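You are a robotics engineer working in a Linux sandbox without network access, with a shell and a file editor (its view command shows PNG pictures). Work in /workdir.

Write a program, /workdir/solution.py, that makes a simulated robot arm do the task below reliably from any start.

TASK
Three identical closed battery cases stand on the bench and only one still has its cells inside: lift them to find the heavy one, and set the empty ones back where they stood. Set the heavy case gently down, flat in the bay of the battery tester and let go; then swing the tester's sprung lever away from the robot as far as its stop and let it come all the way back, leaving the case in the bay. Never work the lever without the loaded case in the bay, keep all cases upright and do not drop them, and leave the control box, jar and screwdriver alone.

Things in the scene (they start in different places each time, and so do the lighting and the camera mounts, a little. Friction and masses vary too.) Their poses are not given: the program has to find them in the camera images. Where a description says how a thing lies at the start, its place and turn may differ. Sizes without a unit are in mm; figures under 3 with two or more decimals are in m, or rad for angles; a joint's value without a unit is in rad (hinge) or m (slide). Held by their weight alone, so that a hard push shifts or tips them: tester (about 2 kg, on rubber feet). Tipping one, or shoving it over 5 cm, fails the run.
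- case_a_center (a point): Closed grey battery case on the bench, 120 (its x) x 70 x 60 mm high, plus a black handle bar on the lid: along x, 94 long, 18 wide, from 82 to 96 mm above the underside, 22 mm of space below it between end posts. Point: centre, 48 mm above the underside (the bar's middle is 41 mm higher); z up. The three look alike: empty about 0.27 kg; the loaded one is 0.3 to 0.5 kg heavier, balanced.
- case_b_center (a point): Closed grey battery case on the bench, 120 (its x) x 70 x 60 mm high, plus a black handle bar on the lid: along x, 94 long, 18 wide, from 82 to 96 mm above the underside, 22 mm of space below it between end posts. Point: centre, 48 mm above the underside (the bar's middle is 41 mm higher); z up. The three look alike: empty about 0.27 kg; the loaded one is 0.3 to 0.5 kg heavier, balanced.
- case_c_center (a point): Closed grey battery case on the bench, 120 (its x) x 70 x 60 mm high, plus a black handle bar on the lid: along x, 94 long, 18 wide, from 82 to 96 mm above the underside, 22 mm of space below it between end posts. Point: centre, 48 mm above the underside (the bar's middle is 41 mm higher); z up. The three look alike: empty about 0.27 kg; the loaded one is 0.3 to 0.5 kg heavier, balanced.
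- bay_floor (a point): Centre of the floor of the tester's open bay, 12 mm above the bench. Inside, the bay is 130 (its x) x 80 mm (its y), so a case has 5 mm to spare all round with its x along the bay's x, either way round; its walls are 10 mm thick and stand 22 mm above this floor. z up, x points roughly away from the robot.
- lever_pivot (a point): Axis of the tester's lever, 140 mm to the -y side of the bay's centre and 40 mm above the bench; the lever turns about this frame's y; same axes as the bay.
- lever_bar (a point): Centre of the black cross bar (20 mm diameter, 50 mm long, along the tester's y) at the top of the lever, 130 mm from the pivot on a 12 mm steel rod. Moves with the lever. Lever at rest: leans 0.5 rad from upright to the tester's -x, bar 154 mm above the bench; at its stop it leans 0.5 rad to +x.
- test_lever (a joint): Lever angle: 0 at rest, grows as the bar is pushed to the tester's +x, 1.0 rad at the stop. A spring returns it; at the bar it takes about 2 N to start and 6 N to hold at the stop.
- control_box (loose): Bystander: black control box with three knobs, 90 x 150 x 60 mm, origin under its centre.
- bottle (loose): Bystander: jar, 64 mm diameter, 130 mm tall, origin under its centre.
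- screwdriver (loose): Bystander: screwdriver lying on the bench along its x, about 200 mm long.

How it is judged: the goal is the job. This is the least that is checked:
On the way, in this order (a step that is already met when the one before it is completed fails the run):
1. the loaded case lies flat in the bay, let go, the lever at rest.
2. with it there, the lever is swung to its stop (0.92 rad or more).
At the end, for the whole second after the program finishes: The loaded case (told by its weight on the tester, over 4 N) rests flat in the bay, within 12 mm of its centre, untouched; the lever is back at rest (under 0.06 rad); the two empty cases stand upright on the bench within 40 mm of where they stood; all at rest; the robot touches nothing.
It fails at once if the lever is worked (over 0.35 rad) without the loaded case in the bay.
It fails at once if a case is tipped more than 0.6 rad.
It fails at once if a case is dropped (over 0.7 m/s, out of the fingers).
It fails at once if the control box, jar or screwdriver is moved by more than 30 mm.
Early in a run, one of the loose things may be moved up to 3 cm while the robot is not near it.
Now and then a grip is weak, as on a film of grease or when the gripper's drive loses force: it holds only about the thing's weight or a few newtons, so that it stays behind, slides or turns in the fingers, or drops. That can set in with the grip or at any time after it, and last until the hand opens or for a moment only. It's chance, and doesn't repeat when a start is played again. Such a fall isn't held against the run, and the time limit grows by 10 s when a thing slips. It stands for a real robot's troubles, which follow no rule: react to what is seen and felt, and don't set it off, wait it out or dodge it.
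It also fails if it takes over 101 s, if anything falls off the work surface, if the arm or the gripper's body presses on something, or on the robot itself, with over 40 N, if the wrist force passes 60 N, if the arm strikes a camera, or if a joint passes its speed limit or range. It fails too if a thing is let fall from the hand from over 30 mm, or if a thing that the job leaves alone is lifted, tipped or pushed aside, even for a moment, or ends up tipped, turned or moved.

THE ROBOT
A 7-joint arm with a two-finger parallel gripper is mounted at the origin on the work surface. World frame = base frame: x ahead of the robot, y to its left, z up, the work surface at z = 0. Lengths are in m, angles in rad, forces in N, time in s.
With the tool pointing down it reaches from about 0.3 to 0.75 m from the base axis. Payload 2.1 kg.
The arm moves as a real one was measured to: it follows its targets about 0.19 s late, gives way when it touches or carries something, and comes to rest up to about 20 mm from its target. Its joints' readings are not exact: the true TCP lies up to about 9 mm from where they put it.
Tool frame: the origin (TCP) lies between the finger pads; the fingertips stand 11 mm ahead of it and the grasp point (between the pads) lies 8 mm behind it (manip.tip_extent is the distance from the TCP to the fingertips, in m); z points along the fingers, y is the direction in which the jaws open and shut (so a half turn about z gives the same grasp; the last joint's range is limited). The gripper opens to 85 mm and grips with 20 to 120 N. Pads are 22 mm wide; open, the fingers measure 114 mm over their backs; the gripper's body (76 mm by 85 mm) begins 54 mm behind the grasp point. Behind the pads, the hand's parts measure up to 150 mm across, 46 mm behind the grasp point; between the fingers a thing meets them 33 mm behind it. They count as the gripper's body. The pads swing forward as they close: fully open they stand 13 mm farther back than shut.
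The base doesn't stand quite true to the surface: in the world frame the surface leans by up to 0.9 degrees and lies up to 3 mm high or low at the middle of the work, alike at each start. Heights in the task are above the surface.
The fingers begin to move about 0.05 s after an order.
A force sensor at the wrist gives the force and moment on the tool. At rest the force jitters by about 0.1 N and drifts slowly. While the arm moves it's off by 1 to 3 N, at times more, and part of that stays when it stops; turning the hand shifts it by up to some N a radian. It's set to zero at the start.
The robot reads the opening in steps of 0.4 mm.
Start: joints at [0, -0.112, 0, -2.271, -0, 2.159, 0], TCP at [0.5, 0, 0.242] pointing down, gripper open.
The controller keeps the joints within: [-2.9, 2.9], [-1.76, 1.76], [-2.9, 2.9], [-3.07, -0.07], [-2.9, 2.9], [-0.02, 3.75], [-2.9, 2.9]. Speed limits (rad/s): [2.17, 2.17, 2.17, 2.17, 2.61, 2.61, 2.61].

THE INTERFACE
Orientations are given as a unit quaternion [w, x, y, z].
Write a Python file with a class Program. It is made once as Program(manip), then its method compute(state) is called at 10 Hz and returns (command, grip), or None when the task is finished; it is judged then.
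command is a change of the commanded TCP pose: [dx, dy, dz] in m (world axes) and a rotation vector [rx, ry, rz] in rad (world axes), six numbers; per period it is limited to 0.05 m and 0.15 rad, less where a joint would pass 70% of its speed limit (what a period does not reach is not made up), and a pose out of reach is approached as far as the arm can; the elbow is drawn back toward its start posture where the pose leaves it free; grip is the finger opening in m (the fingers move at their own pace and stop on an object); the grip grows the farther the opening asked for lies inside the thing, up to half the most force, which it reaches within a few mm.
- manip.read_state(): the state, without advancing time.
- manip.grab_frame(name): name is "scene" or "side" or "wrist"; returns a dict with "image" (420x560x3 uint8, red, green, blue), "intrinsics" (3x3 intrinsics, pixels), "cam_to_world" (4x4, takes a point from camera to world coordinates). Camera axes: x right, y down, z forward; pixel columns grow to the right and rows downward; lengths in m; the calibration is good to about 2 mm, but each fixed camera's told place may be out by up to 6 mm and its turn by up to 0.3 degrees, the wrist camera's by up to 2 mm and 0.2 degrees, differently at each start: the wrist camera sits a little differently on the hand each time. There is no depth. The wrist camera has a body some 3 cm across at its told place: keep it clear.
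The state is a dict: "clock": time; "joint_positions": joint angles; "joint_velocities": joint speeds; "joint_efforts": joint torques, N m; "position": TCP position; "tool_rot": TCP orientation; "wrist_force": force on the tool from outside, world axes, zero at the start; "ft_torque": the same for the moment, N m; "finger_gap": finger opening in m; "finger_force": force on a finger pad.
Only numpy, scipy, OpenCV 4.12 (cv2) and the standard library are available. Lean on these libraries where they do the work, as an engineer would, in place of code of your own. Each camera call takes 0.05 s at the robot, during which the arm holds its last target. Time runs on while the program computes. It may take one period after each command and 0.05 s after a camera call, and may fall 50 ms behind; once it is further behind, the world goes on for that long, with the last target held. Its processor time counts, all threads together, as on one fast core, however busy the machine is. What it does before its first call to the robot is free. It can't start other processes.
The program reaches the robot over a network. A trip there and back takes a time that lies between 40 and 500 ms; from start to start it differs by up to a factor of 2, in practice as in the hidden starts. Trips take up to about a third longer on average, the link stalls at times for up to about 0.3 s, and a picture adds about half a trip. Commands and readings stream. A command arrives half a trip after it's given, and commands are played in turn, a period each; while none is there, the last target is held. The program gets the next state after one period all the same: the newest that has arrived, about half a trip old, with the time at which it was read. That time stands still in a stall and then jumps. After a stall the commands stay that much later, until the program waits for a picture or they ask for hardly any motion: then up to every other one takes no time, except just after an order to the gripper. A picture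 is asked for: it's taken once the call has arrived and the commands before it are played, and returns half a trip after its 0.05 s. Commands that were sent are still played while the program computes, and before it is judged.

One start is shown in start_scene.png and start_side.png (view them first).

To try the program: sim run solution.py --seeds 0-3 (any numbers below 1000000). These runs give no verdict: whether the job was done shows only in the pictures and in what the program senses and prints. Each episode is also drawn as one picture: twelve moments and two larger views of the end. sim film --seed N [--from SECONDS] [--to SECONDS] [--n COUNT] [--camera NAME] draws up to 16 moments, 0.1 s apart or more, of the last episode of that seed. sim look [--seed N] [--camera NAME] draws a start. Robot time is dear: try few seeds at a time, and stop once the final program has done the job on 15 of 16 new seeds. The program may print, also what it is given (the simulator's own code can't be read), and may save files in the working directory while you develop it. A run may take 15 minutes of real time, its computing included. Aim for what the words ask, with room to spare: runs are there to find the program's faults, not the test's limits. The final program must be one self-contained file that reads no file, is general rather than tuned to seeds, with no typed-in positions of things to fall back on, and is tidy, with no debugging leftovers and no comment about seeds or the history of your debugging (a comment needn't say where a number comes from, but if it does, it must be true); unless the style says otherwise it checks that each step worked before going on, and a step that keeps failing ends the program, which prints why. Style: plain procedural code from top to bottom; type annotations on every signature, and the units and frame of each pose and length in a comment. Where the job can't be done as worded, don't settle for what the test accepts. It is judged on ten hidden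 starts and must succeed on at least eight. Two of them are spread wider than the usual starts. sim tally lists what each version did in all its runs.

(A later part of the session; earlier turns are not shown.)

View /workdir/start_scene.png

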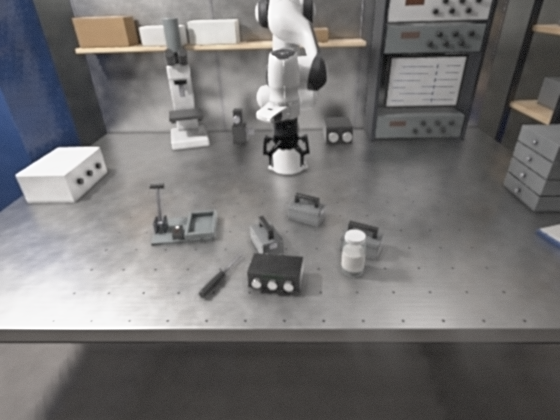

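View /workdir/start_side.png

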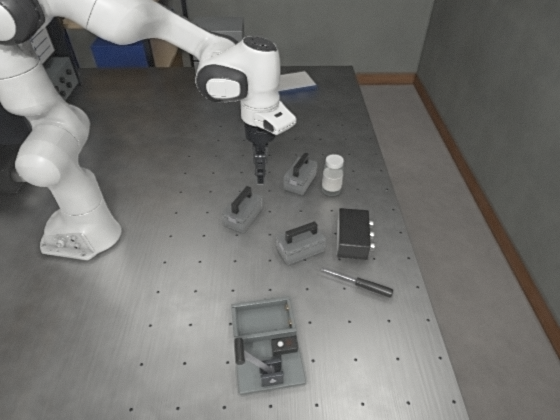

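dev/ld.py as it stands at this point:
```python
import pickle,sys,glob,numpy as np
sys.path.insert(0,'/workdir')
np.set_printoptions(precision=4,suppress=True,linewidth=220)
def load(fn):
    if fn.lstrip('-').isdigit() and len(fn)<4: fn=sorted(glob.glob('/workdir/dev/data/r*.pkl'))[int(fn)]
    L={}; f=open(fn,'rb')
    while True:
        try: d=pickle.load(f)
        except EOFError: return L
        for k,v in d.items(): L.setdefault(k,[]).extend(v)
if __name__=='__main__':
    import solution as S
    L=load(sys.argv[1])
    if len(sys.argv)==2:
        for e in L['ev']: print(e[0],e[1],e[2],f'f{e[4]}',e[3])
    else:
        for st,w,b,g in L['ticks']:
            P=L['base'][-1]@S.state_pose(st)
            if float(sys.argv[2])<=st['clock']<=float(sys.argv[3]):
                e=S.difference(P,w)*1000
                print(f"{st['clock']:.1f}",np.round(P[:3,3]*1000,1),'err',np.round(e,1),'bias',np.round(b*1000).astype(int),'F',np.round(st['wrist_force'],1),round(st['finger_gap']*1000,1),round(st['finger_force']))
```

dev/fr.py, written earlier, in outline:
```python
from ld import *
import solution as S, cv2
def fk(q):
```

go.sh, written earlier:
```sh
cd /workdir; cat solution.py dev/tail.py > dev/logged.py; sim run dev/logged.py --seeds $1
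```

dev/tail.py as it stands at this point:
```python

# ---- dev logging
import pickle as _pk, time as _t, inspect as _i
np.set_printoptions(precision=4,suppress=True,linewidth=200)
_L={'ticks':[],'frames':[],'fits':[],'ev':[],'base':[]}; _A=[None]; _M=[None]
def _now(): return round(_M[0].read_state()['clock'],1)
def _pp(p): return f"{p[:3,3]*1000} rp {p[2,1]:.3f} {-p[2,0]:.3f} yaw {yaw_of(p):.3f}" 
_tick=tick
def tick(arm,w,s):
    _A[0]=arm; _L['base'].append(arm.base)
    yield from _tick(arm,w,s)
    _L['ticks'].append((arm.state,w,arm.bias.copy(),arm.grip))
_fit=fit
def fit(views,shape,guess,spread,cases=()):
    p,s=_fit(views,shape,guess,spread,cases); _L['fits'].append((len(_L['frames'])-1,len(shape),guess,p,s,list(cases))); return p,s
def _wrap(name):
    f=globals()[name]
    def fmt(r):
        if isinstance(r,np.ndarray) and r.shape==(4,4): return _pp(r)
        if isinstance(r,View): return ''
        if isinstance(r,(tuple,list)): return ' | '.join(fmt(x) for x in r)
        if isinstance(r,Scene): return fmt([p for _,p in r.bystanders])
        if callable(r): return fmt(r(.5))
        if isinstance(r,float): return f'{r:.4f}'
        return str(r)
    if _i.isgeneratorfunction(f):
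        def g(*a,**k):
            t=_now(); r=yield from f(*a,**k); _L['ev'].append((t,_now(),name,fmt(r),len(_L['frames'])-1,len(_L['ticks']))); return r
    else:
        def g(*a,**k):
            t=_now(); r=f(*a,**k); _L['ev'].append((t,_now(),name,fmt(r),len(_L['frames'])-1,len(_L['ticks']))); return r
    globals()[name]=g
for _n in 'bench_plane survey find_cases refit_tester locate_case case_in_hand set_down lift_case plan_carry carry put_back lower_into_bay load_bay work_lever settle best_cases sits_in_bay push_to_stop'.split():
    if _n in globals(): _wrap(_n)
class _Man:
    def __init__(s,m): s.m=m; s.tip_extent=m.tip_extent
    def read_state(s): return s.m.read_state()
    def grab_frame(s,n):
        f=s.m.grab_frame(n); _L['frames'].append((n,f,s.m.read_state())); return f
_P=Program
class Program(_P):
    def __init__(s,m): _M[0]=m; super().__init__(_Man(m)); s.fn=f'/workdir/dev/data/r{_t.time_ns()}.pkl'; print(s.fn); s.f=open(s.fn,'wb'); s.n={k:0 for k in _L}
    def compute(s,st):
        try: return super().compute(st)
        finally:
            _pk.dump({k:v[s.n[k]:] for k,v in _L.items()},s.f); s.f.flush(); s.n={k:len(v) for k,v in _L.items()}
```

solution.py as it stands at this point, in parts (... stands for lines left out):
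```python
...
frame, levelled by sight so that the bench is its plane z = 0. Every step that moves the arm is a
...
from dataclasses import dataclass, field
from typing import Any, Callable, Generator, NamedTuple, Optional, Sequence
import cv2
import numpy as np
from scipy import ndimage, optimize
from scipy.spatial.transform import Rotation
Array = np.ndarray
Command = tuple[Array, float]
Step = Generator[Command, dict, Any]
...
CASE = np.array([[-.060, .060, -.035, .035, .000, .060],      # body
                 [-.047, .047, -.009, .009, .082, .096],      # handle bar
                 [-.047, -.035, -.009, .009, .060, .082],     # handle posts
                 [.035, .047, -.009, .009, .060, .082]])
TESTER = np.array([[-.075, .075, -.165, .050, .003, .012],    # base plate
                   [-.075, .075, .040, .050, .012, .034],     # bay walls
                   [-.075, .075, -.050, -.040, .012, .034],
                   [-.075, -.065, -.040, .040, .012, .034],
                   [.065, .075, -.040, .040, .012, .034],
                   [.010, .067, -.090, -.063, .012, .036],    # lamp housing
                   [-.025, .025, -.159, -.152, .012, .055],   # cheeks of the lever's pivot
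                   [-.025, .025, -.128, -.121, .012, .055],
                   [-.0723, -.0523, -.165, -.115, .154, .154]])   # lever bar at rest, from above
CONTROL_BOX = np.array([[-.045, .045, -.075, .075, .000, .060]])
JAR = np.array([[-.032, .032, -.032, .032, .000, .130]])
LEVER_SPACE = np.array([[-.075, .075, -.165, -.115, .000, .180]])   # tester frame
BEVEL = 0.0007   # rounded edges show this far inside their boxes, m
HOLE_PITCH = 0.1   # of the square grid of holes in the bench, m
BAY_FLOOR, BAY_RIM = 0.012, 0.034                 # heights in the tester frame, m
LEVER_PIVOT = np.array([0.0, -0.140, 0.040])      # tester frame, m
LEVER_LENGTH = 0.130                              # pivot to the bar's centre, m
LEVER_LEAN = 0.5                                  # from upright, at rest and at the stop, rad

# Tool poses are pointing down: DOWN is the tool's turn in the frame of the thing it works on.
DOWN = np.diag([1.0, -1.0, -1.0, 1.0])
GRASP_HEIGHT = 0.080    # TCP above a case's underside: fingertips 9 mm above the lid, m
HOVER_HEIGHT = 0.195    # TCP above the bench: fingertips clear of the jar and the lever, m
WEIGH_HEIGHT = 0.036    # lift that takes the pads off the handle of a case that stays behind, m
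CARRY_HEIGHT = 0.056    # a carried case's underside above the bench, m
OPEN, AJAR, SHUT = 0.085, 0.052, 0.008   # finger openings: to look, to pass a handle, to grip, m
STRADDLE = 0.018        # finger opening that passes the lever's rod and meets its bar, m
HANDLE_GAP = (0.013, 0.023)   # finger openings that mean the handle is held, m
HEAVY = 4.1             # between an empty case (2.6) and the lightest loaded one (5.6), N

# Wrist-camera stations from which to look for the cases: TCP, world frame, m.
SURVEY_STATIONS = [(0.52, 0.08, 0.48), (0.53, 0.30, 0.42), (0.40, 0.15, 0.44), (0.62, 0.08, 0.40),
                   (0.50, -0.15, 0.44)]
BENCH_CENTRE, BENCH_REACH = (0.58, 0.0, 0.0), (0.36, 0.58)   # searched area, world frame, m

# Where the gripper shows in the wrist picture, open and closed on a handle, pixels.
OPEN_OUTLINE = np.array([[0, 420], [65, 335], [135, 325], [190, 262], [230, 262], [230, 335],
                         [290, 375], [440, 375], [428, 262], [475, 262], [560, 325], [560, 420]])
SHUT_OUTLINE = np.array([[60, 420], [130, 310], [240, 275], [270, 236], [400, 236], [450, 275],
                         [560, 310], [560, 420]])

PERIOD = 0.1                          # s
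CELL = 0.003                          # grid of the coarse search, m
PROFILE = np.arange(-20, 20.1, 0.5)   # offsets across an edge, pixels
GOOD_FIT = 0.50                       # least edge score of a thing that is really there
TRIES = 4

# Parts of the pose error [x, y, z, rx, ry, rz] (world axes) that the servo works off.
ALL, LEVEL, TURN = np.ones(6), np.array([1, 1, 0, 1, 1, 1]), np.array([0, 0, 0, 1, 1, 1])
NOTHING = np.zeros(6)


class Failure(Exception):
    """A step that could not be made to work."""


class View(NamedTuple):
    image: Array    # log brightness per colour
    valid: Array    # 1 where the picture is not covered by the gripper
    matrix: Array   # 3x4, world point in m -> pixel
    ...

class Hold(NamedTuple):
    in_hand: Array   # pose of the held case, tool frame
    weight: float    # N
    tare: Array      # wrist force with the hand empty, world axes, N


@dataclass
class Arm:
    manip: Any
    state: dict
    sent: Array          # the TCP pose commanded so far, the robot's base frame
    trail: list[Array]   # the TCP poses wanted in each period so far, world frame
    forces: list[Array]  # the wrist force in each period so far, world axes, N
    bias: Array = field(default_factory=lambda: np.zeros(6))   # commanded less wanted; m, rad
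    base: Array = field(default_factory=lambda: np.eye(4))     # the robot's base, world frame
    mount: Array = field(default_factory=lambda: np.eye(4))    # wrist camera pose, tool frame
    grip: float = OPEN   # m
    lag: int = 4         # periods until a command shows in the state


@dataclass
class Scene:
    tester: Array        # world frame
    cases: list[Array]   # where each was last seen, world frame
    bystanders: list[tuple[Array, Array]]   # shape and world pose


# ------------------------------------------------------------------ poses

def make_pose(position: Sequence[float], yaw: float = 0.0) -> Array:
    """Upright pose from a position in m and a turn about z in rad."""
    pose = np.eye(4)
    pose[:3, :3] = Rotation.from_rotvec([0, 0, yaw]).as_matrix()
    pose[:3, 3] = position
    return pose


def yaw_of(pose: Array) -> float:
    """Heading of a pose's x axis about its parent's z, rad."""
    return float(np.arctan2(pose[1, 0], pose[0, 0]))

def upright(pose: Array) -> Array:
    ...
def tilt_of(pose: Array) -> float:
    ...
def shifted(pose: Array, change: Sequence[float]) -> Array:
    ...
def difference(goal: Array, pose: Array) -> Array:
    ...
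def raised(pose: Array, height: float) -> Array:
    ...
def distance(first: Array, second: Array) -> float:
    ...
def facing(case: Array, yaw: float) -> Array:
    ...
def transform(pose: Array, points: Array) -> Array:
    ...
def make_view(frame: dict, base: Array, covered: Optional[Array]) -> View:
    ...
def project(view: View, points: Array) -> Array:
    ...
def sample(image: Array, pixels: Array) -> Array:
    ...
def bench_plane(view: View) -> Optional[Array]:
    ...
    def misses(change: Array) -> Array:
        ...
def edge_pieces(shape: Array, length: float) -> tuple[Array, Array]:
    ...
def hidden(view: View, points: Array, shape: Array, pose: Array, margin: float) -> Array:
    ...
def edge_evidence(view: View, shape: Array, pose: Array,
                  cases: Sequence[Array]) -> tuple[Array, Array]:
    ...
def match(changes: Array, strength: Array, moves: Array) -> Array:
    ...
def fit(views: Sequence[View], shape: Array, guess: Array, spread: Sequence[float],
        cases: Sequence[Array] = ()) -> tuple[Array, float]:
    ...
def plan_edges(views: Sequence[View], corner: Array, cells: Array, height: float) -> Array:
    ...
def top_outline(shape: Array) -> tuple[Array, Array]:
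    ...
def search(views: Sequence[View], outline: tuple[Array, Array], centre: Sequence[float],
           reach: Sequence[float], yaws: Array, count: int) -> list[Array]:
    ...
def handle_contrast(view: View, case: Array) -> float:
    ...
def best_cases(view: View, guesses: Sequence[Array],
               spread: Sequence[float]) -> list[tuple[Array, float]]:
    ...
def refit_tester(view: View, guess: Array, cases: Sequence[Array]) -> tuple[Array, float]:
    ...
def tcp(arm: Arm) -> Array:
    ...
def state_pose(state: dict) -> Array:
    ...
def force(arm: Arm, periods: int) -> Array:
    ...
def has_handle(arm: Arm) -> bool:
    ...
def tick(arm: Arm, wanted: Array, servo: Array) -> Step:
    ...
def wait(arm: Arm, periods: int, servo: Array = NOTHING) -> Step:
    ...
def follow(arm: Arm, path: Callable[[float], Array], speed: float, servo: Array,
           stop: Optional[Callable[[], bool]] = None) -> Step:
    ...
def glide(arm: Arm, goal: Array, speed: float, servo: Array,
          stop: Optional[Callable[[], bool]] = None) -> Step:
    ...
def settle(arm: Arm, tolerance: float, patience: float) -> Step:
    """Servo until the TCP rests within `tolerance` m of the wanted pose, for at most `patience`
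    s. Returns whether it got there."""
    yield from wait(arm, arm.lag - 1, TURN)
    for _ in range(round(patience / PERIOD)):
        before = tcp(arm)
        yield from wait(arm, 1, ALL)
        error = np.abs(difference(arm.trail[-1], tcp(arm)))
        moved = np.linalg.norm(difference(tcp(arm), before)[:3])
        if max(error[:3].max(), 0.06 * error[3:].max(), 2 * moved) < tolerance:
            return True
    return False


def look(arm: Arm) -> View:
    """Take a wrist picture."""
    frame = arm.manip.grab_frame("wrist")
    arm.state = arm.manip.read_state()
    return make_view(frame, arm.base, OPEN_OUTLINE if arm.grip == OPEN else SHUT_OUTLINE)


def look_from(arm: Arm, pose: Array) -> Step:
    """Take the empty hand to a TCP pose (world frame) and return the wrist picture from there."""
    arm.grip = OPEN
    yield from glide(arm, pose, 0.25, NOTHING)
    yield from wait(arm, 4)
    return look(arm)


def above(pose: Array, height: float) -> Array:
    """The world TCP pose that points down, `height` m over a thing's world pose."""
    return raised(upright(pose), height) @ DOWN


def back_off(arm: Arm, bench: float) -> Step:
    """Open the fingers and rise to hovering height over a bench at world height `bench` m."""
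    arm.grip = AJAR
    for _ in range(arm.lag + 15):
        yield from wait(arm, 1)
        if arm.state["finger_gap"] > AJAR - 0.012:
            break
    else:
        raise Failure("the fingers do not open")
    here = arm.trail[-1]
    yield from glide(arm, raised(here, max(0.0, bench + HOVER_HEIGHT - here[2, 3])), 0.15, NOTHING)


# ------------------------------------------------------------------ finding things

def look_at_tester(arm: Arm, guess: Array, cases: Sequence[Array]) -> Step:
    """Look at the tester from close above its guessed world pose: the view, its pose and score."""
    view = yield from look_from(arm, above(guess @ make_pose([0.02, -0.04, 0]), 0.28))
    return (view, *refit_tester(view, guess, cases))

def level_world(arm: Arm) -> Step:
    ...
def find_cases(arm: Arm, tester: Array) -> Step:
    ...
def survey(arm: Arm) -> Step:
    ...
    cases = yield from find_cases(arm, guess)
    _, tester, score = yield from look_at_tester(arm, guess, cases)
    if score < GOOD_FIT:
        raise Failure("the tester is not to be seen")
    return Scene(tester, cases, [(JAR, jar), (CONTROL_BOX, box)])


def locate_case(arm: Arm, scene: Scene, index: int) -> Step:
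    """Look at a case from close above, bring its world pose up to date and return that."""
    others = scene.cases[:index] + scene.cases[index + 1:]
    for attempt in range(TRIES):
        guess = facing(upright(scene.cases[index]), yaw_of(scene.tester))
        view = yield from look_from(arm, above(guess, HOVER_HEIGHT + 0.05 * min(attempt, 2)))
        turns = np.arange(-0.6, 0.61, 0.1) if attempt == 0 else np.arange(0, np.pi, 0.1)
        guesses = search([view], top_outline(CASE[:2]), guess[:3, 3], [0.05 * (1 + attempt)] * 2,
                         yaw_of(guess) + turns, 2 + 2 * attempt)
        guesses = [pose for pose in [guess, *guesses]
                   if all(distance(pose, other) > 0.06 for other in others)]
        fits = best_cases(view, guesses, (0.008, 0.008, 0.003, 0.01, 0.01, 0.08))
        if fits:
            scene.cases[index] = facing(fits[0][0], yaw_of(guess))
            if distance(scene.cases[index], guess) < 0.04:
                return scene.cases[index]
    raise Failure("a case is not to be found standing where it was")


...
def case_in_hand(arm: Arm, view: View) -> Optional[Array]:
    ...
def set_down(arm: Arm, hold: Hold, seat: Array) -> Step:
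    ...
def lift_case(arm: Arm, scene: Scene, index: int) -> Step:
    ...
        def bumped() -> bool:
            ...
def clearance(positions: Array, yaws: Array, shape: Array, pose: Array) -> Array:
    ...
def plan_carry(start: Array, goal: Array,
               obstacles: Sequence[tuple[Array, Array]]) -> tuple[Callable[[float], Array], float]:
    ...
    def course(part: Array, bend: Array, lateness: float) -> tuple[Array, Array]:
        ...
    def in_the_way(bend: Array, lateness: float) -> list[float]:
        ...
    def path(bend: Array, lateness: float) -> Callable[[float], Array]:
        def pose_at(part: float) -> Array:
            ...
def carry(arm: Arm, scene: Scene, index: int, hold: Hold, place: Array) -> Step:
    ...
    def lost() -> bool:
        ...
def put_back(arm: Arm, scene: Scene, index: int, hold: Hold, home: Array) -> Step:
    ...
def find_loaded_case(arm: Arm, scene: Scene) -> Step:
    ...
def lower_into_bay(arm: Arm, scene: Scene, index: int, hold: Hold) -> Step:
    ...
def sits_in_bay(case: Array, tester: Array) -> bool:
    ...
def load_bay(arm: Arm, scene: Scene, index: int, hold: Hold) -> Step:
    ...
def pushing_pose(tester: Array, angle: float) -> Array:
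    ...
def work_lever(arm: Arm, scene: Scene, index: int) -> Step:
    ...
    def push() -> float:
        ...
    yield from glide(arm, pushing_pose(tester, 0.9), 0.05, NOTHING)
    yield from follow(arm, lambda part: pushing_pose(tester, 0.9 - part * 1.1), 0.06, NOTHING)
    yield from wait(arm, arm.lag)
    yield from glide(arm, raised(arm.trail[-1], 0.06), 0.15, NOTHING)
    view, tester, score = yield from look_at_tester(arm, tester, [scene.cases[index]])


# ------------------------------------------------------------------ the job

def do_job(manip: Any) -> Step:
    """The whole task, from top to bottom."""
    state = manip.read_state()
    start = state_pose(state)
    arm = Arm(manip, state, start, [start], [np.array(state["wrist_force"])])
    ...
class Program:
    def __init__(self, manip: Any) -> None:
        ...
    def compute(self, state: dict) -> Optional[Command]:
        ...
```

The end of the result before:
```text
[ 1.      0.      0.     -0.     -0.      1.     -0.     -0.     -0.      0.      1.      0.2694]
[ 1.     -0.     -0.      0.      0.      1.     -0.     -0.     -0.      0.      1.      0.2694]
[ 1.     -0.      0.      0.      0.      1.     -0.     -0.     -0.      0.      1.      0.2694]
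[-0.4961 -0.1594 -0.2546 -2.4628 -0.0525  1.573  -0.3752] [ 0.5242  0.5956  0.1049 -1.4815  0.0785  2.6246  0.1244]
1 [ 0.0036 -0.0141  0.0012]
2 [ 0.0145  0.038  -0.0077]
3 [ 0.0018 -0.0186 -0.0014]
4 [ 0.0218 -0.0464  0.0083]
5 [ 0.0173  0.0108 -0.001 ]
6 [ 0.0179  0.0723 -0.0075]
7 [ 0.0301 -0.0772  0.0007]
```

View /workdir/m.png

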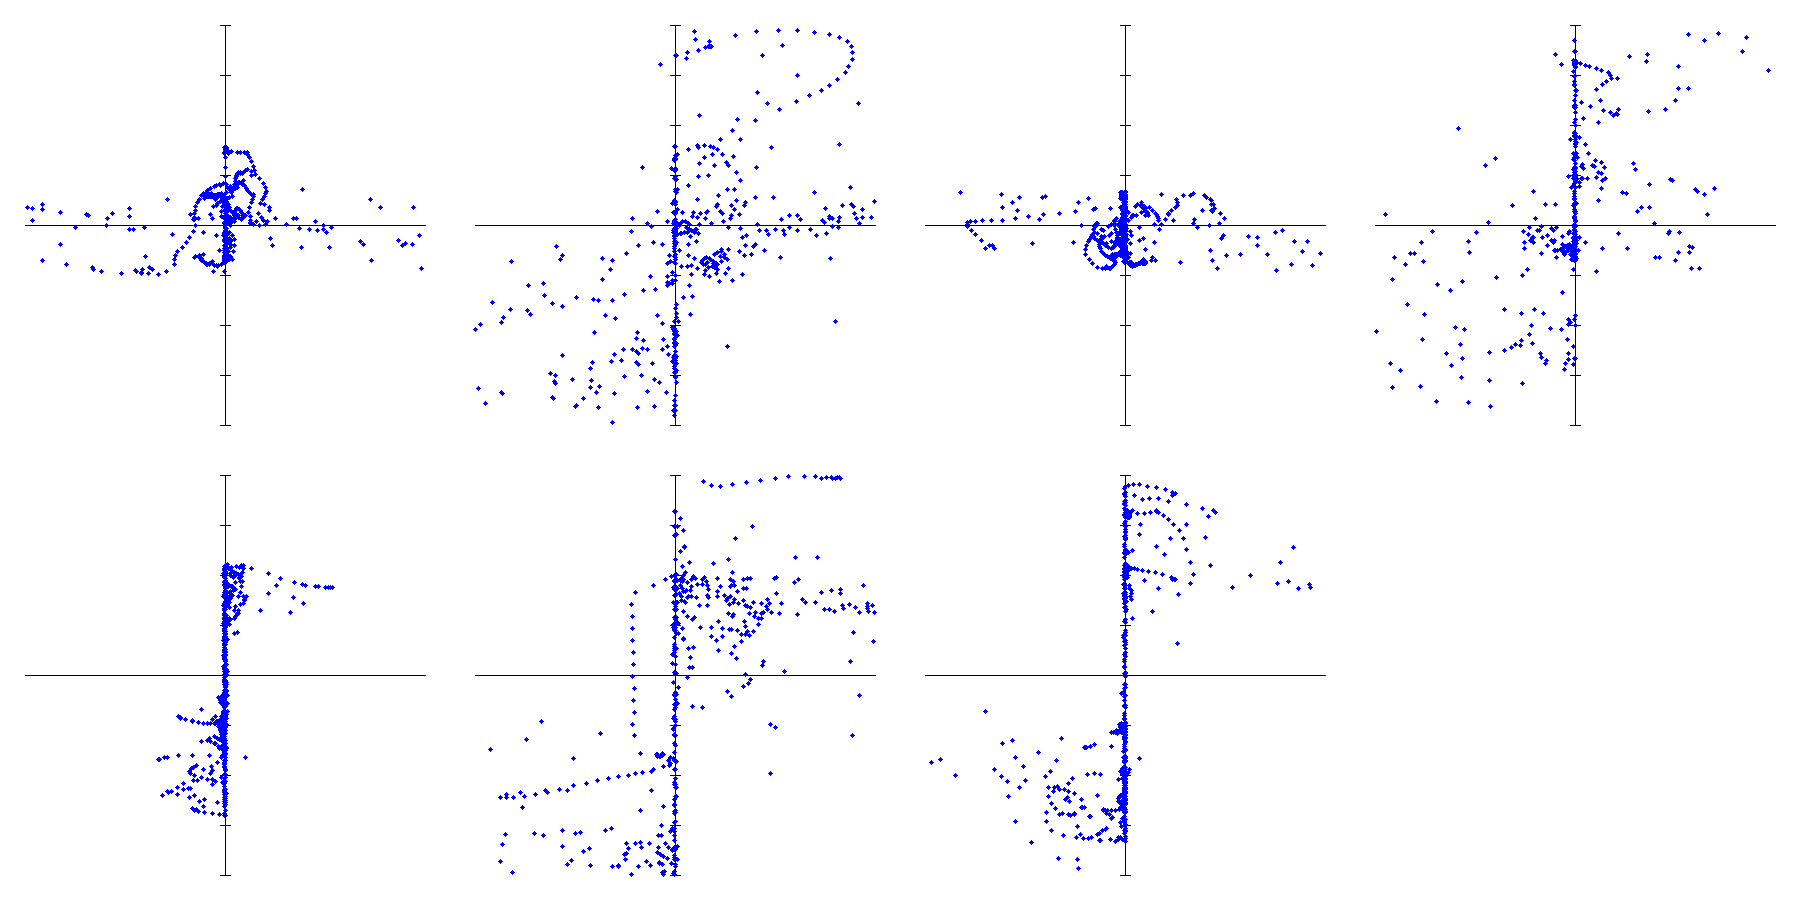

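```bash
cd /workdir/dev; cat > fr2.py <<'E'
from ld import *
import solution as S
from fr import *
rows=[]
def add(states,sent):
    for i in range(6,len(states)):
        st=states[i]
        if st['clock']-states[i-6]['clock']>.68: continue
        J=jac(st['joint_positions'],st['position']); Ji=np.linalg.pinv(J); P=S.state_pose(st)
        e=[Ji@S.difference(sent[i-k],P) for k in (1,2,3,4,5)]
        rows.append((np.array(e),st['joint_velocities'],J.T@np.r_[st['wrist_force'],st['ft_torque']*0]))
L=load('-1'); B=L['base']; tk=L['ticks']
add([t[0] for t in tk],[np.linalg.inv(B[i])@S.shifted(t[1],t[2]) for i,t in enumerate(tk)])
E=np.array([r[0] for r in rows]);V=np.array([r[1] for r in rows]);T=np.array([r[2] for r in rows])
for j in range(7):
    m=(abs(V[:,j])>.01)&(abs(V[:,j])<.3)
    A=np.c_[np.sign(V[m,j]),V[m,j],T[m,j],np.ones(m.sum()),E[m,1,j]-E[m,2,j]]
    x=np.linalg.lstsq(A,E[m,2,j],rcond=None)[0]; print(j+1,m.sum(),x,(A@x-E[m,2,j]).std())
E
python3 fr2.py
```

```text
1 253 [ 0.003   0.0714 -0.005   0.0013 -1.1184] 0.004330645521901913
2 372 [ 0.0145  0.0699 -0.0064 -0.0044 -0.2771] 0.012203172004954393
3 237 [ 0.0011  0.0441 -0.0024 -0.0026 -0.683 ] 0.0037592438740804463
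4 239 [ 0.0163  0.1567 -0.001   0.0082 -0.81  ] 0.017597091613853744
5 109 [ 0.0163 -0.0931 -0.0095 -0.0018  1.0903] 0.005491766392622518
6 334 [ 0.0262  0.0845 -0.0195 -0.0139 -0.872 ] 0.010676840081067129
7 144 [ 0.029   0.0101  0.      0.001  -0.561 ] 0.006263179227778188
```

```bash
cd /workdir; cat > dev/p2.py <<'E'
s=open('/workdir/solution.py').read()
def rep(a,b):
    global s
    assert s.count(a)==1,(s.count(a),a)
    s=s.replace(a,b)
def between(a,b,new):
    global s
    i=s.index(a); j=s.index(b,i); s=s[:i]+new+s[j:]
rep("WEIGH_HEIGHT = 0.036 ","WEIGH_HEIGHT = 0.040 ")
rep("CARRY_HEIGHT = 0.056 ","CARRY_HEIGHT = 0.070 ")
rep('''PERIOD = 0.1  ''','''# The arm's links (modified Denavit-Hartenberg: a and d in m, twist in rad), and how far friction
# lets each joint trail its target in the direction it last moved, rad.
LINKS = [(0, 0.333, 0), (0, 0, -np.pi / 2), (0, 0.316, np.pi / 2), (0.0825, 0, np.pi / 2),
         (-0.0825, 0.384, -np.pi / 2), (0, 0, np.pi / 2), (0.088, 0, np.pi / 2)]
DEAD_BAND = np.array([0.002, 0.008, 0.002, 0.008, 0.015, 0.017, 0.017])

PERIOD = 0.1  ''')
between("# Parts of the pose error","class Failure",'''# Parts of the pose error [x, y, z, rx, ry, rz] (world axes) that the servo works off.
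ALL, NOTHING = np.ones(6), np.zeros(6)
LEVEL = np.array([1, 1, 0, 1, 1, 1])    # while going up or down
TRAVEL = np.array([0, 0, 1, 1, 1, 1])   # while going sideways


''')
between("@dataclass\nclass Arm","@dataclass\nclass Scene",'''@dataclass
class Arm:
    manip: Any
    state: dict
    sent: Array           # the TCP pose commanded so far, the robot's base frame
    trail: list[Array]    # the TCP pose wanted in each period so far, world frame
    forces: list[Array]   # the wrist force in each period so far, N
    bias: Array = field(default_factory=lambda: np.zeros(6))    # servo's offset, world; m, rad
    slack: Array = field(default_factory=lambda: np.zeros(7))   # joints' lead over friction, rad
    base: Array = field(default_factory=lambda: np.eye(4))      # the robot's base, world frame
    mount: Array = field(default_factory=lambda: np.eye(4))     # the wrist camera, tool frame
    grip: float = OPEN    # finger opening asked for, m
    lag: int = 4          # periods until a command shows in the state


''')
between("def tick(","def wait(",'''def jacobian(state: dict) -> Array:
    """TCP motion (m, rad; the robot's base axes) per rad of each joint, 6x7."""
    frame, columns = np.eye(4), []
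    for (a, d, twist), angle in zip(LINKS, state["joint_positions"]):
        frame = frame @ shifted(np.eye(4), [a, 0, 0, twist, 0, 0]) @ make_pose([0, 0, d], angle)
        columns.append(np.r_[np.cross(frame[:3, 2], state["position"] - frame[:3, 3]), frame[:3, 2]])
    return np.array(columns).T


def tick(arm: Arm, wanted: Array, servo: Array) -> Step:
    """One period towards a wanted TCP pose (world frame). The `servo` parts of the arm's error
    against the pose wanted `lag` periods ago are integrated into the command, and each joint is
    led by its dead band in the direction it is to move."""
    before = shifted(arm.trail[-1], arm.bias)
    error = difference(arm.trail[-min(arm.lag, len(arm.trail))], tcp(arm))
    limit = np.repeat([0.03, 0.06], 3)   # m, rad
    arm.bias = np.clip(arm.bias + 0.55 / arm.lag * servo * error, -limit, limit)
    aim = shifted(wanted, arm.bias)
    motion = jacobian(arm.state)
    joint_step = np.linalg.pinv(motion) @ difference(aim, before)
    arm.slack = np.clip(arm.slack + 4 * joint_step, -DEAD_BAND, DEAD_BAND)
    target = shifted(np.linalg.inv(arm.base) @ aim, motion @ arm.slack)
    command = difference(target, arm.sent)
    arm.sent = target
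    arm.trail.append(wanted)
    arm.state = yield command, arm.grip
    arm.forces.append(np.array(arm.state["wrist_force"]))


''')
rep("    yield from wait(arm, arm.lag - 1, TURN)\n","    yield from wait(arm, arm.lag - 1, ALL)\n")
between("def look_from(","def above(",'''def look_from(arm: Arm, pose: Array) -> Step:
    """Take the empty hand to a TCP pose (world frame) and return the wrist picture from there."""
    arm.grip, arm.bias = OPEN, np.zeros(6)
    yield from glide(arm, pose, 0.25, NOTHING)
    yield from wait(arm, 4)
    return look(arm)


''')
between("def back_off(","# ------------------------------------------------------------------ finding",'''def back_off(arm: Arm) -> Step:
    """Open the fingers and rise until they are clear of everything."""
    arm.grip = AJAR
    for _ in range(arm.lag + 15):
        yield from wait(arm, 1)
        if arm.state["finger_gap"] > AJAR - 0.012:
            break
    else:
        raise Failure("the fingers do not open")
    here = arm.trail[-1]
    yield from glide(arm, raised(here, max(0.03, HOVER_HEIGHT - here[2, 3])), 0.15, NOTHING)


''')
between("def locate_case(","# ------------------------------------------------------------------ the job",'''def leaning_guesses(view: View, near: Array) -> list[Array]:
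    """World poses that a case may have that has come down on the tester near a world pose."""
    guesses = []
    for height, leans in ((BAY_FLOOR, [(0, 0)]), (BAY_RIM, [(0, 0)]),
                          (0.024, [(0, -0.22), (0, 0.22), (-0.35, 0), (0.35, 0)])):
        for pose in search([view], top_outline(CASE[1:2]), [*near[:2, 3], height], (0.07, 0.07),
                           yaw_of(near) + np.arange(-0.8, 0.81, 0.1), 3):
            handle = make_pose([0, 0, CASE[1, 5]])
            guesses += [pose @ handle @ shifted(np.eye(4), [0, 0, 0, roll, pitch, 0])
                        @ np.linalg.inv(handle) for roll, pitch in leans]
    return guesses


def locate_case(arm: Arm, scene: Scene, index: int) -> Step:
    """Look at a case from close above, bring its world pose up to date and return that."""
    others = scene.cases[:index] + scene.cases[index + 1:]
    misses = 0
    for _ in range(TRIES):
        guess = facing(upright(scene.cases[index]), yaw_of(scene.tester))
        view = yield from look_from(arm, above(guess, HOVER_HEIGHT + 0.06 * min(misses, 2)))
        turns = np.arange(0, np.pi, 0.1) if misses else np.arange(-0.6, 0.61, 0.1)
        guesses = search([view], top_outline(CASE[:2]), [*guess[:2, 3], 0], [0.05 * (1 + misses)] * 2,
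                         yaw_of(guess) + turns, 2 + 3 * misses)
        fits = best_cases(view, [guess, *guesses], (0.008, 0.008, 0.003, 0.01, 0.01, 0.08))
        if clearance(guess[:2, 3], np.array(yaw_of(guess)), TESTER, scene.tester) < 0.02:
            fits += [(pose, score - 0.04) for pose, score in best_cases(
                view, leaning_guesses(view, guess), (0.008, 0.008, 0.008, 0.12, 0.1, 0.08))]
        fits = [item for item in fits if all(distance(item[0], other) > 0.06 for other in others)]
        if not fits:
            misses += 1
            continue
        scene.cases[index] = facing(max(fits, key=lambda item: item[1])[0], yaw_of(guess))
        if distance(scene.cases[index], guess) < 0.04 and not misses:
            return scene.cases[index]
        misses = 0
    raise Failure("a case is not to be found upright near where it was")


# ------------------------------------------------------------------ handling cases

def case_in_hand(arm: Arm, view: View) -> Optional[Array]:
    """Pose of the held case in the tool frame; None if no case is seen there."""
    tool = view.camera @ np.linalg.inv(arm.mount)
    fits = []
    for slide in (0.0, 0.012):
        for pitch in (0.0, -0.15, 0.15):
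            guess = (tool @ shifted(DOWN, [0, 0, 0, 0, pitch, 0])
                     @ make_pose([0, 0, -GRASP_HEIGHT - slide]))
            pose, score = fit([view], CASE, guess,
                              (0.008, 0.004, 0.006, 0.003, 0.07 if pitch else 0.003, 0.015))
            fits.append((pose, score - (0.05 if pitch else 0.0)))   # a turn needs good evidence
    case, score = max(fits, key=lambda item: item[1])
    return np.linalg.inv(tool) @ case if has_handle(arm) and score > GOOD_FIT else None


def set_down(arm: Arm, hold: Hold, seat: Array) -> Step:
    """Lower the held case slowly towards a seat (the case's world pose) until it is borne.
    Returns how far above the seat it stands then, m; None if it left the fingers."""
    goal = seat @ np.linalg.inv(hold.in_hand)

    def borne() -> float:
        return float(force(arm, 2)[2] - hold.tare[2] + hold.weight)

    while has_handle(arm):
        if borne() > 0.6 * hold.weight:
            yield from wait(arm, arm.lag)
            if borne() > 0.7 * hold.weight and has_handle(arm):
                return tcp(arm)[2, 3] - goal[2, 3]
        if arm.trail[-1][2, 3] < goal[2, 3] - 0.04:
            raise Failure("nothing bears the case where it is to stand")
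        free = tcp(arm)[2, 3] > goal[2, 3] + 0.004 and borne() < 0.3 * hold.weight
        yield from tick(arm, raised(arm.trail[-1], -0.008 / arm.lag), LEVEL if free else NOTHING)
    return None


def reach_handle(arm: Arm, grasp: Array) -> Step:
    """Bring the fingers down on both sides of a handle to a TCP pose (world frame). Returns False
    if they meet something on the way."""
    arm.grip = AJAR
    yield from glide(arm, grasp @ make_pose([0, 0, -0.06]), 0.15, NOTHING)
    free = force(arm, 5)

    def bumped() -> bool:
        return bool(np.linalg.norm(force(arm, 2) - free) > 4.5)

    if (yield from glide(arm, grasp, 0.06, LEVEL, bumped)):
        yield from settle(arm, 0.0025, 1.0)
    return not bumped()


def lift_case(arm: Arm, scene: Scene, index: int) -> Step:
    """Grip a case by its handle, lift it clear and weigh it: returns the Hold."""
    for _ in range(TRIES):
        case = yield from locate_case(arm, scene, index)
        grasp = case @ raised(DOWN, GRASP_HEIGHT)
        if not (yield from reach_handle(arm, grasp)):
            print("The fingers met something on the way down.")
            yield from back_off(arm)
            continue
        yield from wait(arm, 2)
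        tare = force(arm, 3)
        arm.grip = SHUT
        for _ in range(arm.lag + 15):
            yield from wait(arm, 1)
            if arm.state["finger_gap"] < HANDLE_GAP[1]:
                break
        yield from wait(arm, 2)
        if has_handle(arm):
            yield from glide(arm, raised(grasp, WEIGH_HEIGHT), 0.05, LEVEL)
            yield from settle(arm, 0.006, 1.5)
            in_hand = case_in_hand(arm, look(arm))
            yield from wait(arm, 4)
            weight = float(tare[2] - force(arm, 4)[2])
            firm = in_hand is not None and in_hand[2, 3] < GRASP_HEIGHT + 0.01
            if firm and has_handle(arm) and weight > 1.5:
                return Hold(in_hand, weight, tare)
            yield from set_down(arm, Hold(np.linalg.inv(grasp) @ case, max(weight, 2.0), tare), case)
        print("The grip did not hold.")
        yield from back_off(arm)
    raise Failure("a case will not stay in the fingers")


def clearance(positions: Array, yaws: Array, shape: Array, pose: Array) -> Array:
    """Level gap (m) between a case at each of the world positions (x, y in m) and yaws (rad) and
    the first box of a shape at a world pose; 0 where they overlap."""
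    rim = edge_pieces(CASE[:1], 0.014)[0]
    rim = rim[rim[:, 2] == 0] @ [1, 1j, 0]
    points = (positions @ [1, 1j])[..., None] + np.exp(1j * yaws)[..., None] * rim
    points = (points - pose[:2, 3] @ [1, 1j]) * np.exp(-1j * yaw_of(pose))
    x0, x1, y0, y1 = shape[0, :4]
    out_x = np.maximum(np.maximum(x0 - points.real, points.real - x1), 0)
    out_y = np.maximum(np.maximum(y0 - points.imag, points.imag - y1), 0)
    return np.hypot(out_x, out_y).min(axis=-1)


def bezier(controls: Array, parts: Array) -> Array:
    """Points of cubic curves, given their four control points, at parts 0..1 of the way."""
    rest = 1 - parts
    return np.stack([rest ** 3, 3 * rest ** 2 * parts, 3 * rest * parts ** 2, parts ** 3], -1) @ controls


def plan_carry(start: Array, goal: Array,
               obstacles: Sequence[tuple[Array, Array]]) -> tuple[Array, float]:
    """A course for a case between two world poses: control points (x, y in m, yaw in rad; world
    frame) and the height of its underside, m. It bends round the obstacles (shape, world pose), so
    that a case that slips has not far to fall, and goes over them only if there is no way round."""
    straight = np.linspace([*start[:2, 3], yaw_of(start)],
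                           [*goal[:2, 3], yaw_of(start) + difference(goal, start)[5]], 4)
    controls = np.tile(straight, (1500, 1, 1))
    controls[:, 1:3] += (np.random.default_rng(0).uniform(-1, 1, (1500, 2, 3)) * [0.3, 0.3, 0.8]
                         * np.linspace(0, 1, 1500)[:, None, None] ** 0.5)
    courses = bezier(controls, np.linspace(0, 1, 24))
    radii = np.linalg.norm(courses[..., :2], axis=2)
    usable = (radii.min(axis=1) >= min(0.34, radii[0].min())) & (
        radii.max(axis=1) <= max(0.73, radii[0].max()))
    height = CARRY_HEIGHT
    for shape, pose in obstacles:
        top = shape[:, 5].max()
        gaps = clearance(courses[..., :2], courses[..., 2], shape, pose)
        # Only the handles of other cases stand as high as a carried one; tall things need more room.
        room = np.clip(gaps[0, [0, -1]].min() - 0.004, 0.01, 0.045 if top > 0.1 else 0.02)
        clear = gaps.min(axis=1) > room
        usable &= clear
        if not clear[0]:
            height = max(height, top + 0.03)
    if not usable.any():
        return straight, height
    lengths = np.linalg.norm(np.diff(courses, axis=1) * [1, 1, 0.1], axis=2).sum(axis=1)
    return controls[np.where(usable, lengths, np.inf).argmin()], CARRY_HEIGHT


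def carry(arm: Arm, scene: Scene, index: int, hold: Hold, place: Array) -> Step:
    """Carry the held case to CARRY_HEIGHT over a place on the bench (world pose). Returns
    whether it is still held."""
    obstacles = [(CASE, case) for number, case in enumerate(scene.cases) if number != index]
    controls, height = plan_carry(upright(arm.trail[-1] @ hold.in_hand), upright(place),
                                  obstacles + scene.bystanders + [(LEVER_SPACE, scene.tester)])

    def pose_at(part: float, level: float = height) -> Array:
        x, y, yaw = bezier(controls, np.array(part))
        return make_pose([x, y, level], yaw) @ np.linalg.inv(hold.in_hand)

    def lost() -> bool:
        return not has_handle(arm)

    yield from glide(arm, pose_at(0), 0.1, LEVEL, lost)
    yield from wait(arm, 2)
    yield from follow(arm, pose_at, 0.13, TRAVEL, lost)
    if height > CARRY_HEIGHT:
        yield from wait(arm, 2)
        yield from glide(arm, pose_at(1, CARRY_HEIGHT), 0.08, LEVEL, lost)
    below = tcp(arm) @ hold.in_hand
    scene.cases[index] = make_pose([*below[:2, 3], 0], yaw_of(below))
    return not lost()


def put_back(arm: Arm, scene: Scene, index: int, hold: Hold) -> Step:
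    """Set the case just lifted back where it stood and see that it stands there."""
    home = upright(scene.cases[index])
    for attempt in range(TRIES):
        if attempt == 0 or (yield from carry(arm, scene, index, hold, home)):
            scene.cases[index] = home
            yield from glide(arm, raised(home, 0.010) @ np.linalg.inv(hold.in_hand), 0.04, LEVEL)
            yield from set_down(arm, hold, home)
        yield from back_off(arm)
        case = yield from locate_case(arm, scene, index)
        if distance(case, home) < 0.02 and tilt_of(case) < 0.1:
            return
        print("The empty case is not where it stood; fetching it again.")
        hold = yield from lift_case(arm, scene, index)
    raise Failure("an empty case cannot be set back")


def find_loaded_case(arm: Arm, scene: Scene) -> Step:
    """Weigh one case after another, setting empty ones back: the loaded one's index and Hold."""
    for index in sorted(range(3), key=lambda number: distance(scene.cases[number], scene.tester)):
        hold = yield from lift_case(arm, scene, index)
        print(f"Case {index + 1} weighs {hold.weight:.1f} N.")
        if hold.weight > HEAVY:
            return index, hold
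        yield from put_back(arm, scene, index, hold)
    raise Failure("none of the cases weighs as much as a loaded one")


def lower_into_bay(arm: Arm, scene: Scene, index: int, hold: Hold) -> Step:
    """Line the case held over the bay up with it by sight and lower it until the floor bears it
    or it leaves the fingers."""
    for _ in range(TRIES):
        yield from settle(arm, 0.004, 0.8)
        view = look(arm)
        in_hand = case_in_hand(arm, view)
        if not has_handle(arm):
            return
        if in_hand is not None:
            hold = hold._replace(in_hand=in_hand)
        to_tool = np.linalg.inv(hold.in_hand)
        held = view.camera @ np.linalg.inv(arm.mount) @ hold.in_hand
        tester, score = refit_tester(view, scene.tester, [held])
        if score > GOOD_FIT:
            scene.tester = tester
        bay = upright(scene.tester)
        scene.cases[index] = seat = raised(bay, BAY_FLOOR)
        if distance(held, bay) < 0.015:
            yield from glide(arm, raised(bay, BAY_RIM + 0.008) @ to_tool, 0.03, LEVEL)
            yield from settle(arm, 0.0015, 1.5)
            height = yield from set_down(arm, hold, seat)
            if height is None or height < (BAY_RIM - BAY_FLOOR) / 2:
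                return
            print("The case caught on the bay's wall.")
        yield from glide(arm, raised(bay, CARRY_HEIGHT) @ to_tool, 0.05, NOTHING)
    raise Failure("the case does not go into the bay")


def sits_in_bay(case: Array, tester: Array) -> bool:
    """Whether a case lies flat on the bay's floor; both are world poses."""
    offset = np.linalg.inv(tester) @ facing(case, yaw_of(tester))
    return bool(np.abs(offset[:2, 3]).max() < 0.009 and abs(offset[2, 3] - BAY_FLOOR) < 0.007
                and tilt_of(offset) < 0.1 and abs(yaw_of(offset)) < 0.12)


def load_bay(arm: Arm, scene: Scene, index: int, hold: Hold) -> Step:
    """Set the held case in the bay, let go and see that it sits there."""
    for _ in range(TRIES):
        if (yield from carry(arm, scene, index, hold, scene.tester)):
            yield from lower_into_bay(arm, scene, index, hold)
        yield from back_off(arm)
        case = yield from locate_case(arm, scene, index)
        if sits_in_bay(case, scene.tester):
            return
        print("The loaded case is not in the bay; fetching it again.")
        hold = yield from lift_case(arm, scene, index)
        if hold.weight < HEAVY:
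            raise Failure("the case picked up again is not the loaded one")
    raise Failure("the loaded case does not end up in the bay")


# ------------------------------------------------------------------ the lever

def pushing_pose(tester: Array, angle: float) -> Array:
    """World TCP pose at which the fingers' edges touch the lever's bar at a lever angle (rad)."""
    lean = angle - LEVER_LEAN
    bar = LEVER_PIVOT + LEVER_LENGTH * np.array([np.sin(lean), 0, np.cos(lean)])
    behind = [-0.021, 0, -0.002]   # the bar's radius and half a pad's width; tester frame, m
    return tester @ make_pose(bar + behind) @ DOWN


def push_to_stop(arm: Arm, tester: Array) -> Step:
    """Swing the lever forward until its stop is felt, and ease it back. `tester` is a world pose.
    Returns whether the stop was met where it should be."""
    forward = tester[:3, 0]
    ready = pushing_pose(tester, 0) @ make_pose([-0.018, 0, 0])
    arm.grip = STRADDLE
    yield from glide(arm, raised(ready, 0.045), 0.2, NOTHING)
    yield from glide(arm, ready, 0.05, LEVEL)
    yield from settle(arm, 0.004, 1.0)
    tare = force(arm, 2)

    def push() -> float:
        return float((tare - force(arm, 3)) @ forward)

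    def jammed() -> bool:
        return bool(np.linalg.norm(force(arm, 2) - tare) > 11)

    angle, at_stop = 0.0, False
    if not jammed():
        yield from glide(arm, pushing_pose(tester, 0), 0.04, NOTHING)
        yield from follow(arm, lambda part: pushing_pose(tester, 0.88 * part), 0.05,
                          np.array([0, 1, 0, 1, 0, 1]), jammed)
        yield from wait(arm, arm.lag + 2)
        reached = transform(np.linalg.inv(tester), arm.trail[-1][:3, 3])
        angle = LEVER_LEAN + np.arcsin((reached[0] + 0.021) / LEVER_LENGTH)
        spring = push()
        while angle < 1.3 and push() < spring + 2.0 and not jammed():
            angle += 0.04 / arm.lag
            yield from tick(arm, pushing_pose(tester, angle), NOTHING)
        yield from wait(arm, arm.lag)
        short = (pushing_pose(tester, 2 * LEVER_LEAN)[:3, 3] - tcp(arm)[:3, 3]) @ forward
        at_stop = abs(short) < 0.006 and push() > spring + 1.5
    yield from follow(arm, lambda part: pushing_pose(tester, angle * (1 - part)), 0.06, NOTHING)
    yield from glide(arm, ready, 0.04, NOTHING)
    yield from wait(arm, 2)
    yield from glide(arm, raised(ready, 0.07), 0.15, NOTHING)
    return at_stop


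def inspect_tester(arm: Arm, scene: Scene, index: int) -> Step:
    """Look at the tester, bring its pose up to date, and see that the loaded case sits in the bay
    and the lever is at rest."""
    case = scene.cases[index]
    view, tester, score = yield from look_at_tester(arm, scene.tester, [case])
    if score < GOOD_FIT:
        raise Failure("the tester is no longer to be seen")
    scene.tester = tester
    fits = best_cases(view, [case], (0.008, 0.008, 0.003, 0.01, 0.01, 0.08))
    if not fits or not sits_in_bay(fits[0][0], tester):
        raise Failure("the loaded case is no longer seen in the bay")
    bar, score = fit([view], TESTER[-1:], tester, (0.012, 0.004, 0, 0, 0, 0))
    if score < GOOD_FIT / 3 or distance(bar, tester) > 0.006:
        raise Failure("the lever is not seen at rest")


def work_lever(arm: Arm, scene: Scene, index: int) -> Step:
    """Push the lever to its stop and let it come all the way back."""
    yield from inspect_tester(arm, scene, index)
    for _ in range(TRIES):
        at_stop = yield from push_to_stop(arm, upright(scene.tester))
        yield from inspect_tester(arm, scene, index)
        if at_stop:
            return
        print("The lever's stop was not felt where it should be.")
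    raise Failure("the lever does not reach its stop")


''')
open('/workdir/solution.py','w').write(s)
E
python3 dev/p2.py; sed -i 's/if callable(r): return fmt(r(.5))/if isinstance(r,np.ndarray): return str(np.round(r,3).tolist())/' dev/tail.py; sh dev/go.sh 1; python3 dev/ld.py -1
```

```text
seed 1: ran (56.98 s, 2.25 s of it while the program computed)
  peaks (forces smoothed over 0.04 s; joint_speed as a share of its limit): {'wrist_N': 10.68, 'joint_speed': 0.57}
  printed:
    /workdir/dev/data/r1799218512590216272.pkl
    Case 3 weighs 2.7 N.
    Case 1 weighs 6.1 N.
    Done: the loaded case is in the bay and has been tested.
seed 1 drawn, picture: /workdir/pics/film_5_1.png
1 run
3.2 3.2 bench_plane f3 [ 0.      0.     -9.6887] rp -0.010 -0.027 yaw 0.000
3.6 3.7 best_cases f4 [586.9918 114.6346   0.2908] rp -0.000 -0.000 yaw 1.797 | 0.6787 | [717.954  113.4327   0.437 ] rp 0.000 -0.000 yaw 1.777 | 0.6375 | [430.8892  43.349    0.3652] rp 0.000 0.000 yaw 1.829 | 0.5322 | [571.5168 111.0411   0.4279] rp 0.000 0.000 yaw 1.792 | 0.5022
3.2 3.7 find_cases f4 [586.9918 114.6346   0.2908] rp -0.000 -0.000 yaw 1.797 | [717.954  113.4327   0.437 ] rp 0.000 -0.000 yaw 1.777 | [430.8892  43.349    0.3652] rp 0.000 0.000 yaw 1.829
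5.9 6.1 refit_tester f5 [ 605.8687 -222.0138   -0.287 ] rp 0.000 0.000 yaw 0.177 | 0.6351
0.0 6.1 survey f5 [727. 279.   0.] rp 0.000 -0.000 yaw 0.000 | [853.  69.   0.] rp 0.000 -0.000 yaw 2.800
8.7 8.7 best_cases f6 [424.4761  48.9582  -0.6007] rp 0.000 0.001 yaw -1.292 | 0.7983 | [424.5663  48.8157  -0.5171] rp -0.000 0.000 yaw -1.293 | 0.7958
6.1 8.7 locate_case f6 [424.4761  48.9582  -0.6007] rp 0.000 0.001 yaw -1.292
10.4 11.7 settle f6 False
13.4 13.8 settle f6 True
14.0 14.1 case_in_hand f7 [-2.8223  2.2719 76.5944] rp -0.000 -0.000 yaw -0.006
6.1 14.5 lift_case f7 [-2.8223  2.2719 76.5944] rp -0.000 -0.000 yaw -0.006 | 2.7406 | [-1.095, -0.068, 0.067]
15.4 16.7 set_down f7 0.0019
18.8 18.8 best_cases f8 [429.5485  47.7401   0.2505] rp -0.000 -0.001 yaw -1.297 | 0.7823 | [429.4119  48.0123   0.7405] rp 0.000 -0.001 yaw -1.293 | 0.7763
18.0 18.8 locate_case f8 [429.5485  47.7401   0.2505] rp -0.000 -0.001 yaw -1.297
14.5 18.8 put_back f8 None
20.4 20.4 best_cases f9 [581.2549 122.402    0.3897] rp 0.002 0.001 yaw -1.341 | 0.8171 | [581.2559 122.402    0.3181] rp 0.001 0.002 yaw -1.342 | 0.8145
18.8 20.4 locate_case f9 [581.2549 122.402    0.3897] rp 0.002 0.001 yaw -1.341
22.1 23.4 settle f9 False
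25.0 25.8 settle f9 True
26.0 26.0 case_in_hand f10 [-2.8191  2.129  80.2348] rp -0.000 0.000 yaw -0.004
18.8 26.4 lift_case f10 [-2.8191  2.129  80.2348] rp -0.000 0.000 yaw -0.004 | 6.0993 | [-1.18, 0.138, 0.024]
26.4 26.5 plan_carry f10 [[0.579, 0.125, -1.338], [0.588, 0.009, -0.833], [0.597, -0.106, -0.328], [0.606, -0.222, 0.177]] | 0.0700
26.4 29.8 carry f10 True
29.8 30.6 settle f10 True
30.8 30.8 case_in_hand f11 [-3.6254  2.6148 78.309 ] rp 0.000 -0.001 yaw -0.003
30.8 30.9 refit_tester f11 [ 606.4628 -218.4666   -1.4621] rp 0.000 0.000 yaw 0.173 | 0.6494
32.0 33.8 settle f11 False
33.8 36.5 set_down f11 -0.0002
29.8 36.5 lower_into_bay f11 None
38.7 38.8 best_cases f12 [ 605.2243 -220.4105   10.6316] rp -0.001 0.001 yaw 0.170 | 0.7642 | [ 605.7149 -220.0506    4.3871] rp -0.003 0.002 yaw 0.169 | 0.6846
38.8 39.0 best_cases f12 [ 607.0498 -214.9086   31.0284] rp 0.073 -0.169 yaw 0.159 | 0.8031 | [ 592.1633 -217.8492   34.3159] rp 0.073 -0.001 yaw 0.172 | 0.7579 | [ 605.3539 -221.5647   11.1796] rp -0.016 -0.005 yaw 0.170 | 0.7577 | [ 583.528  -218.9085   30.3801] rp 0.075 0.213 yaw 0.192 | 0.6776 | [ 598.3985 -251.0281   26.3061] rp -0.305 -0.007 yaw 0.173 | 0.5511
37.8 39.0 locate_case f12 [ 605.2243 -220.4105   10.6316] rp -0.001 0.001 yaw 0.170
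39.0 39.0 sits_in_bay f12 True
26.4 39.0 load_bay f12 None
40.3 40.4 refit_tester f13 [ 606.4468 -222.0078   -1.1913] rp 0.000 0.000 yaw 0.174 | 0.6331
40.4 40.4 best_cases f13 [ 604.8853 -220.9929   11.6069] rp 0.006 0.003 yaw 0.177 | 0.6538
40.4 40.4 sits_in_bay f13 True
42.4 43.3 settle f13 True
40.4 53.9 push_to_stop f13 True
55.5 55.6 refit_tester f14 [ 606.7084 -222.1418   -1.123 ] rp 0.000 -0.000 yaw 0.173 | 0.6384
55.6 55.6 best_cases f14 [ 605.1243 -220.9526   11.8022] rp 0.006 0.004 yaw 0.180 | 0.6829
55.6 55.6 sits_in_bay f14 True
39.0 55.6 work_lever f14 None
```

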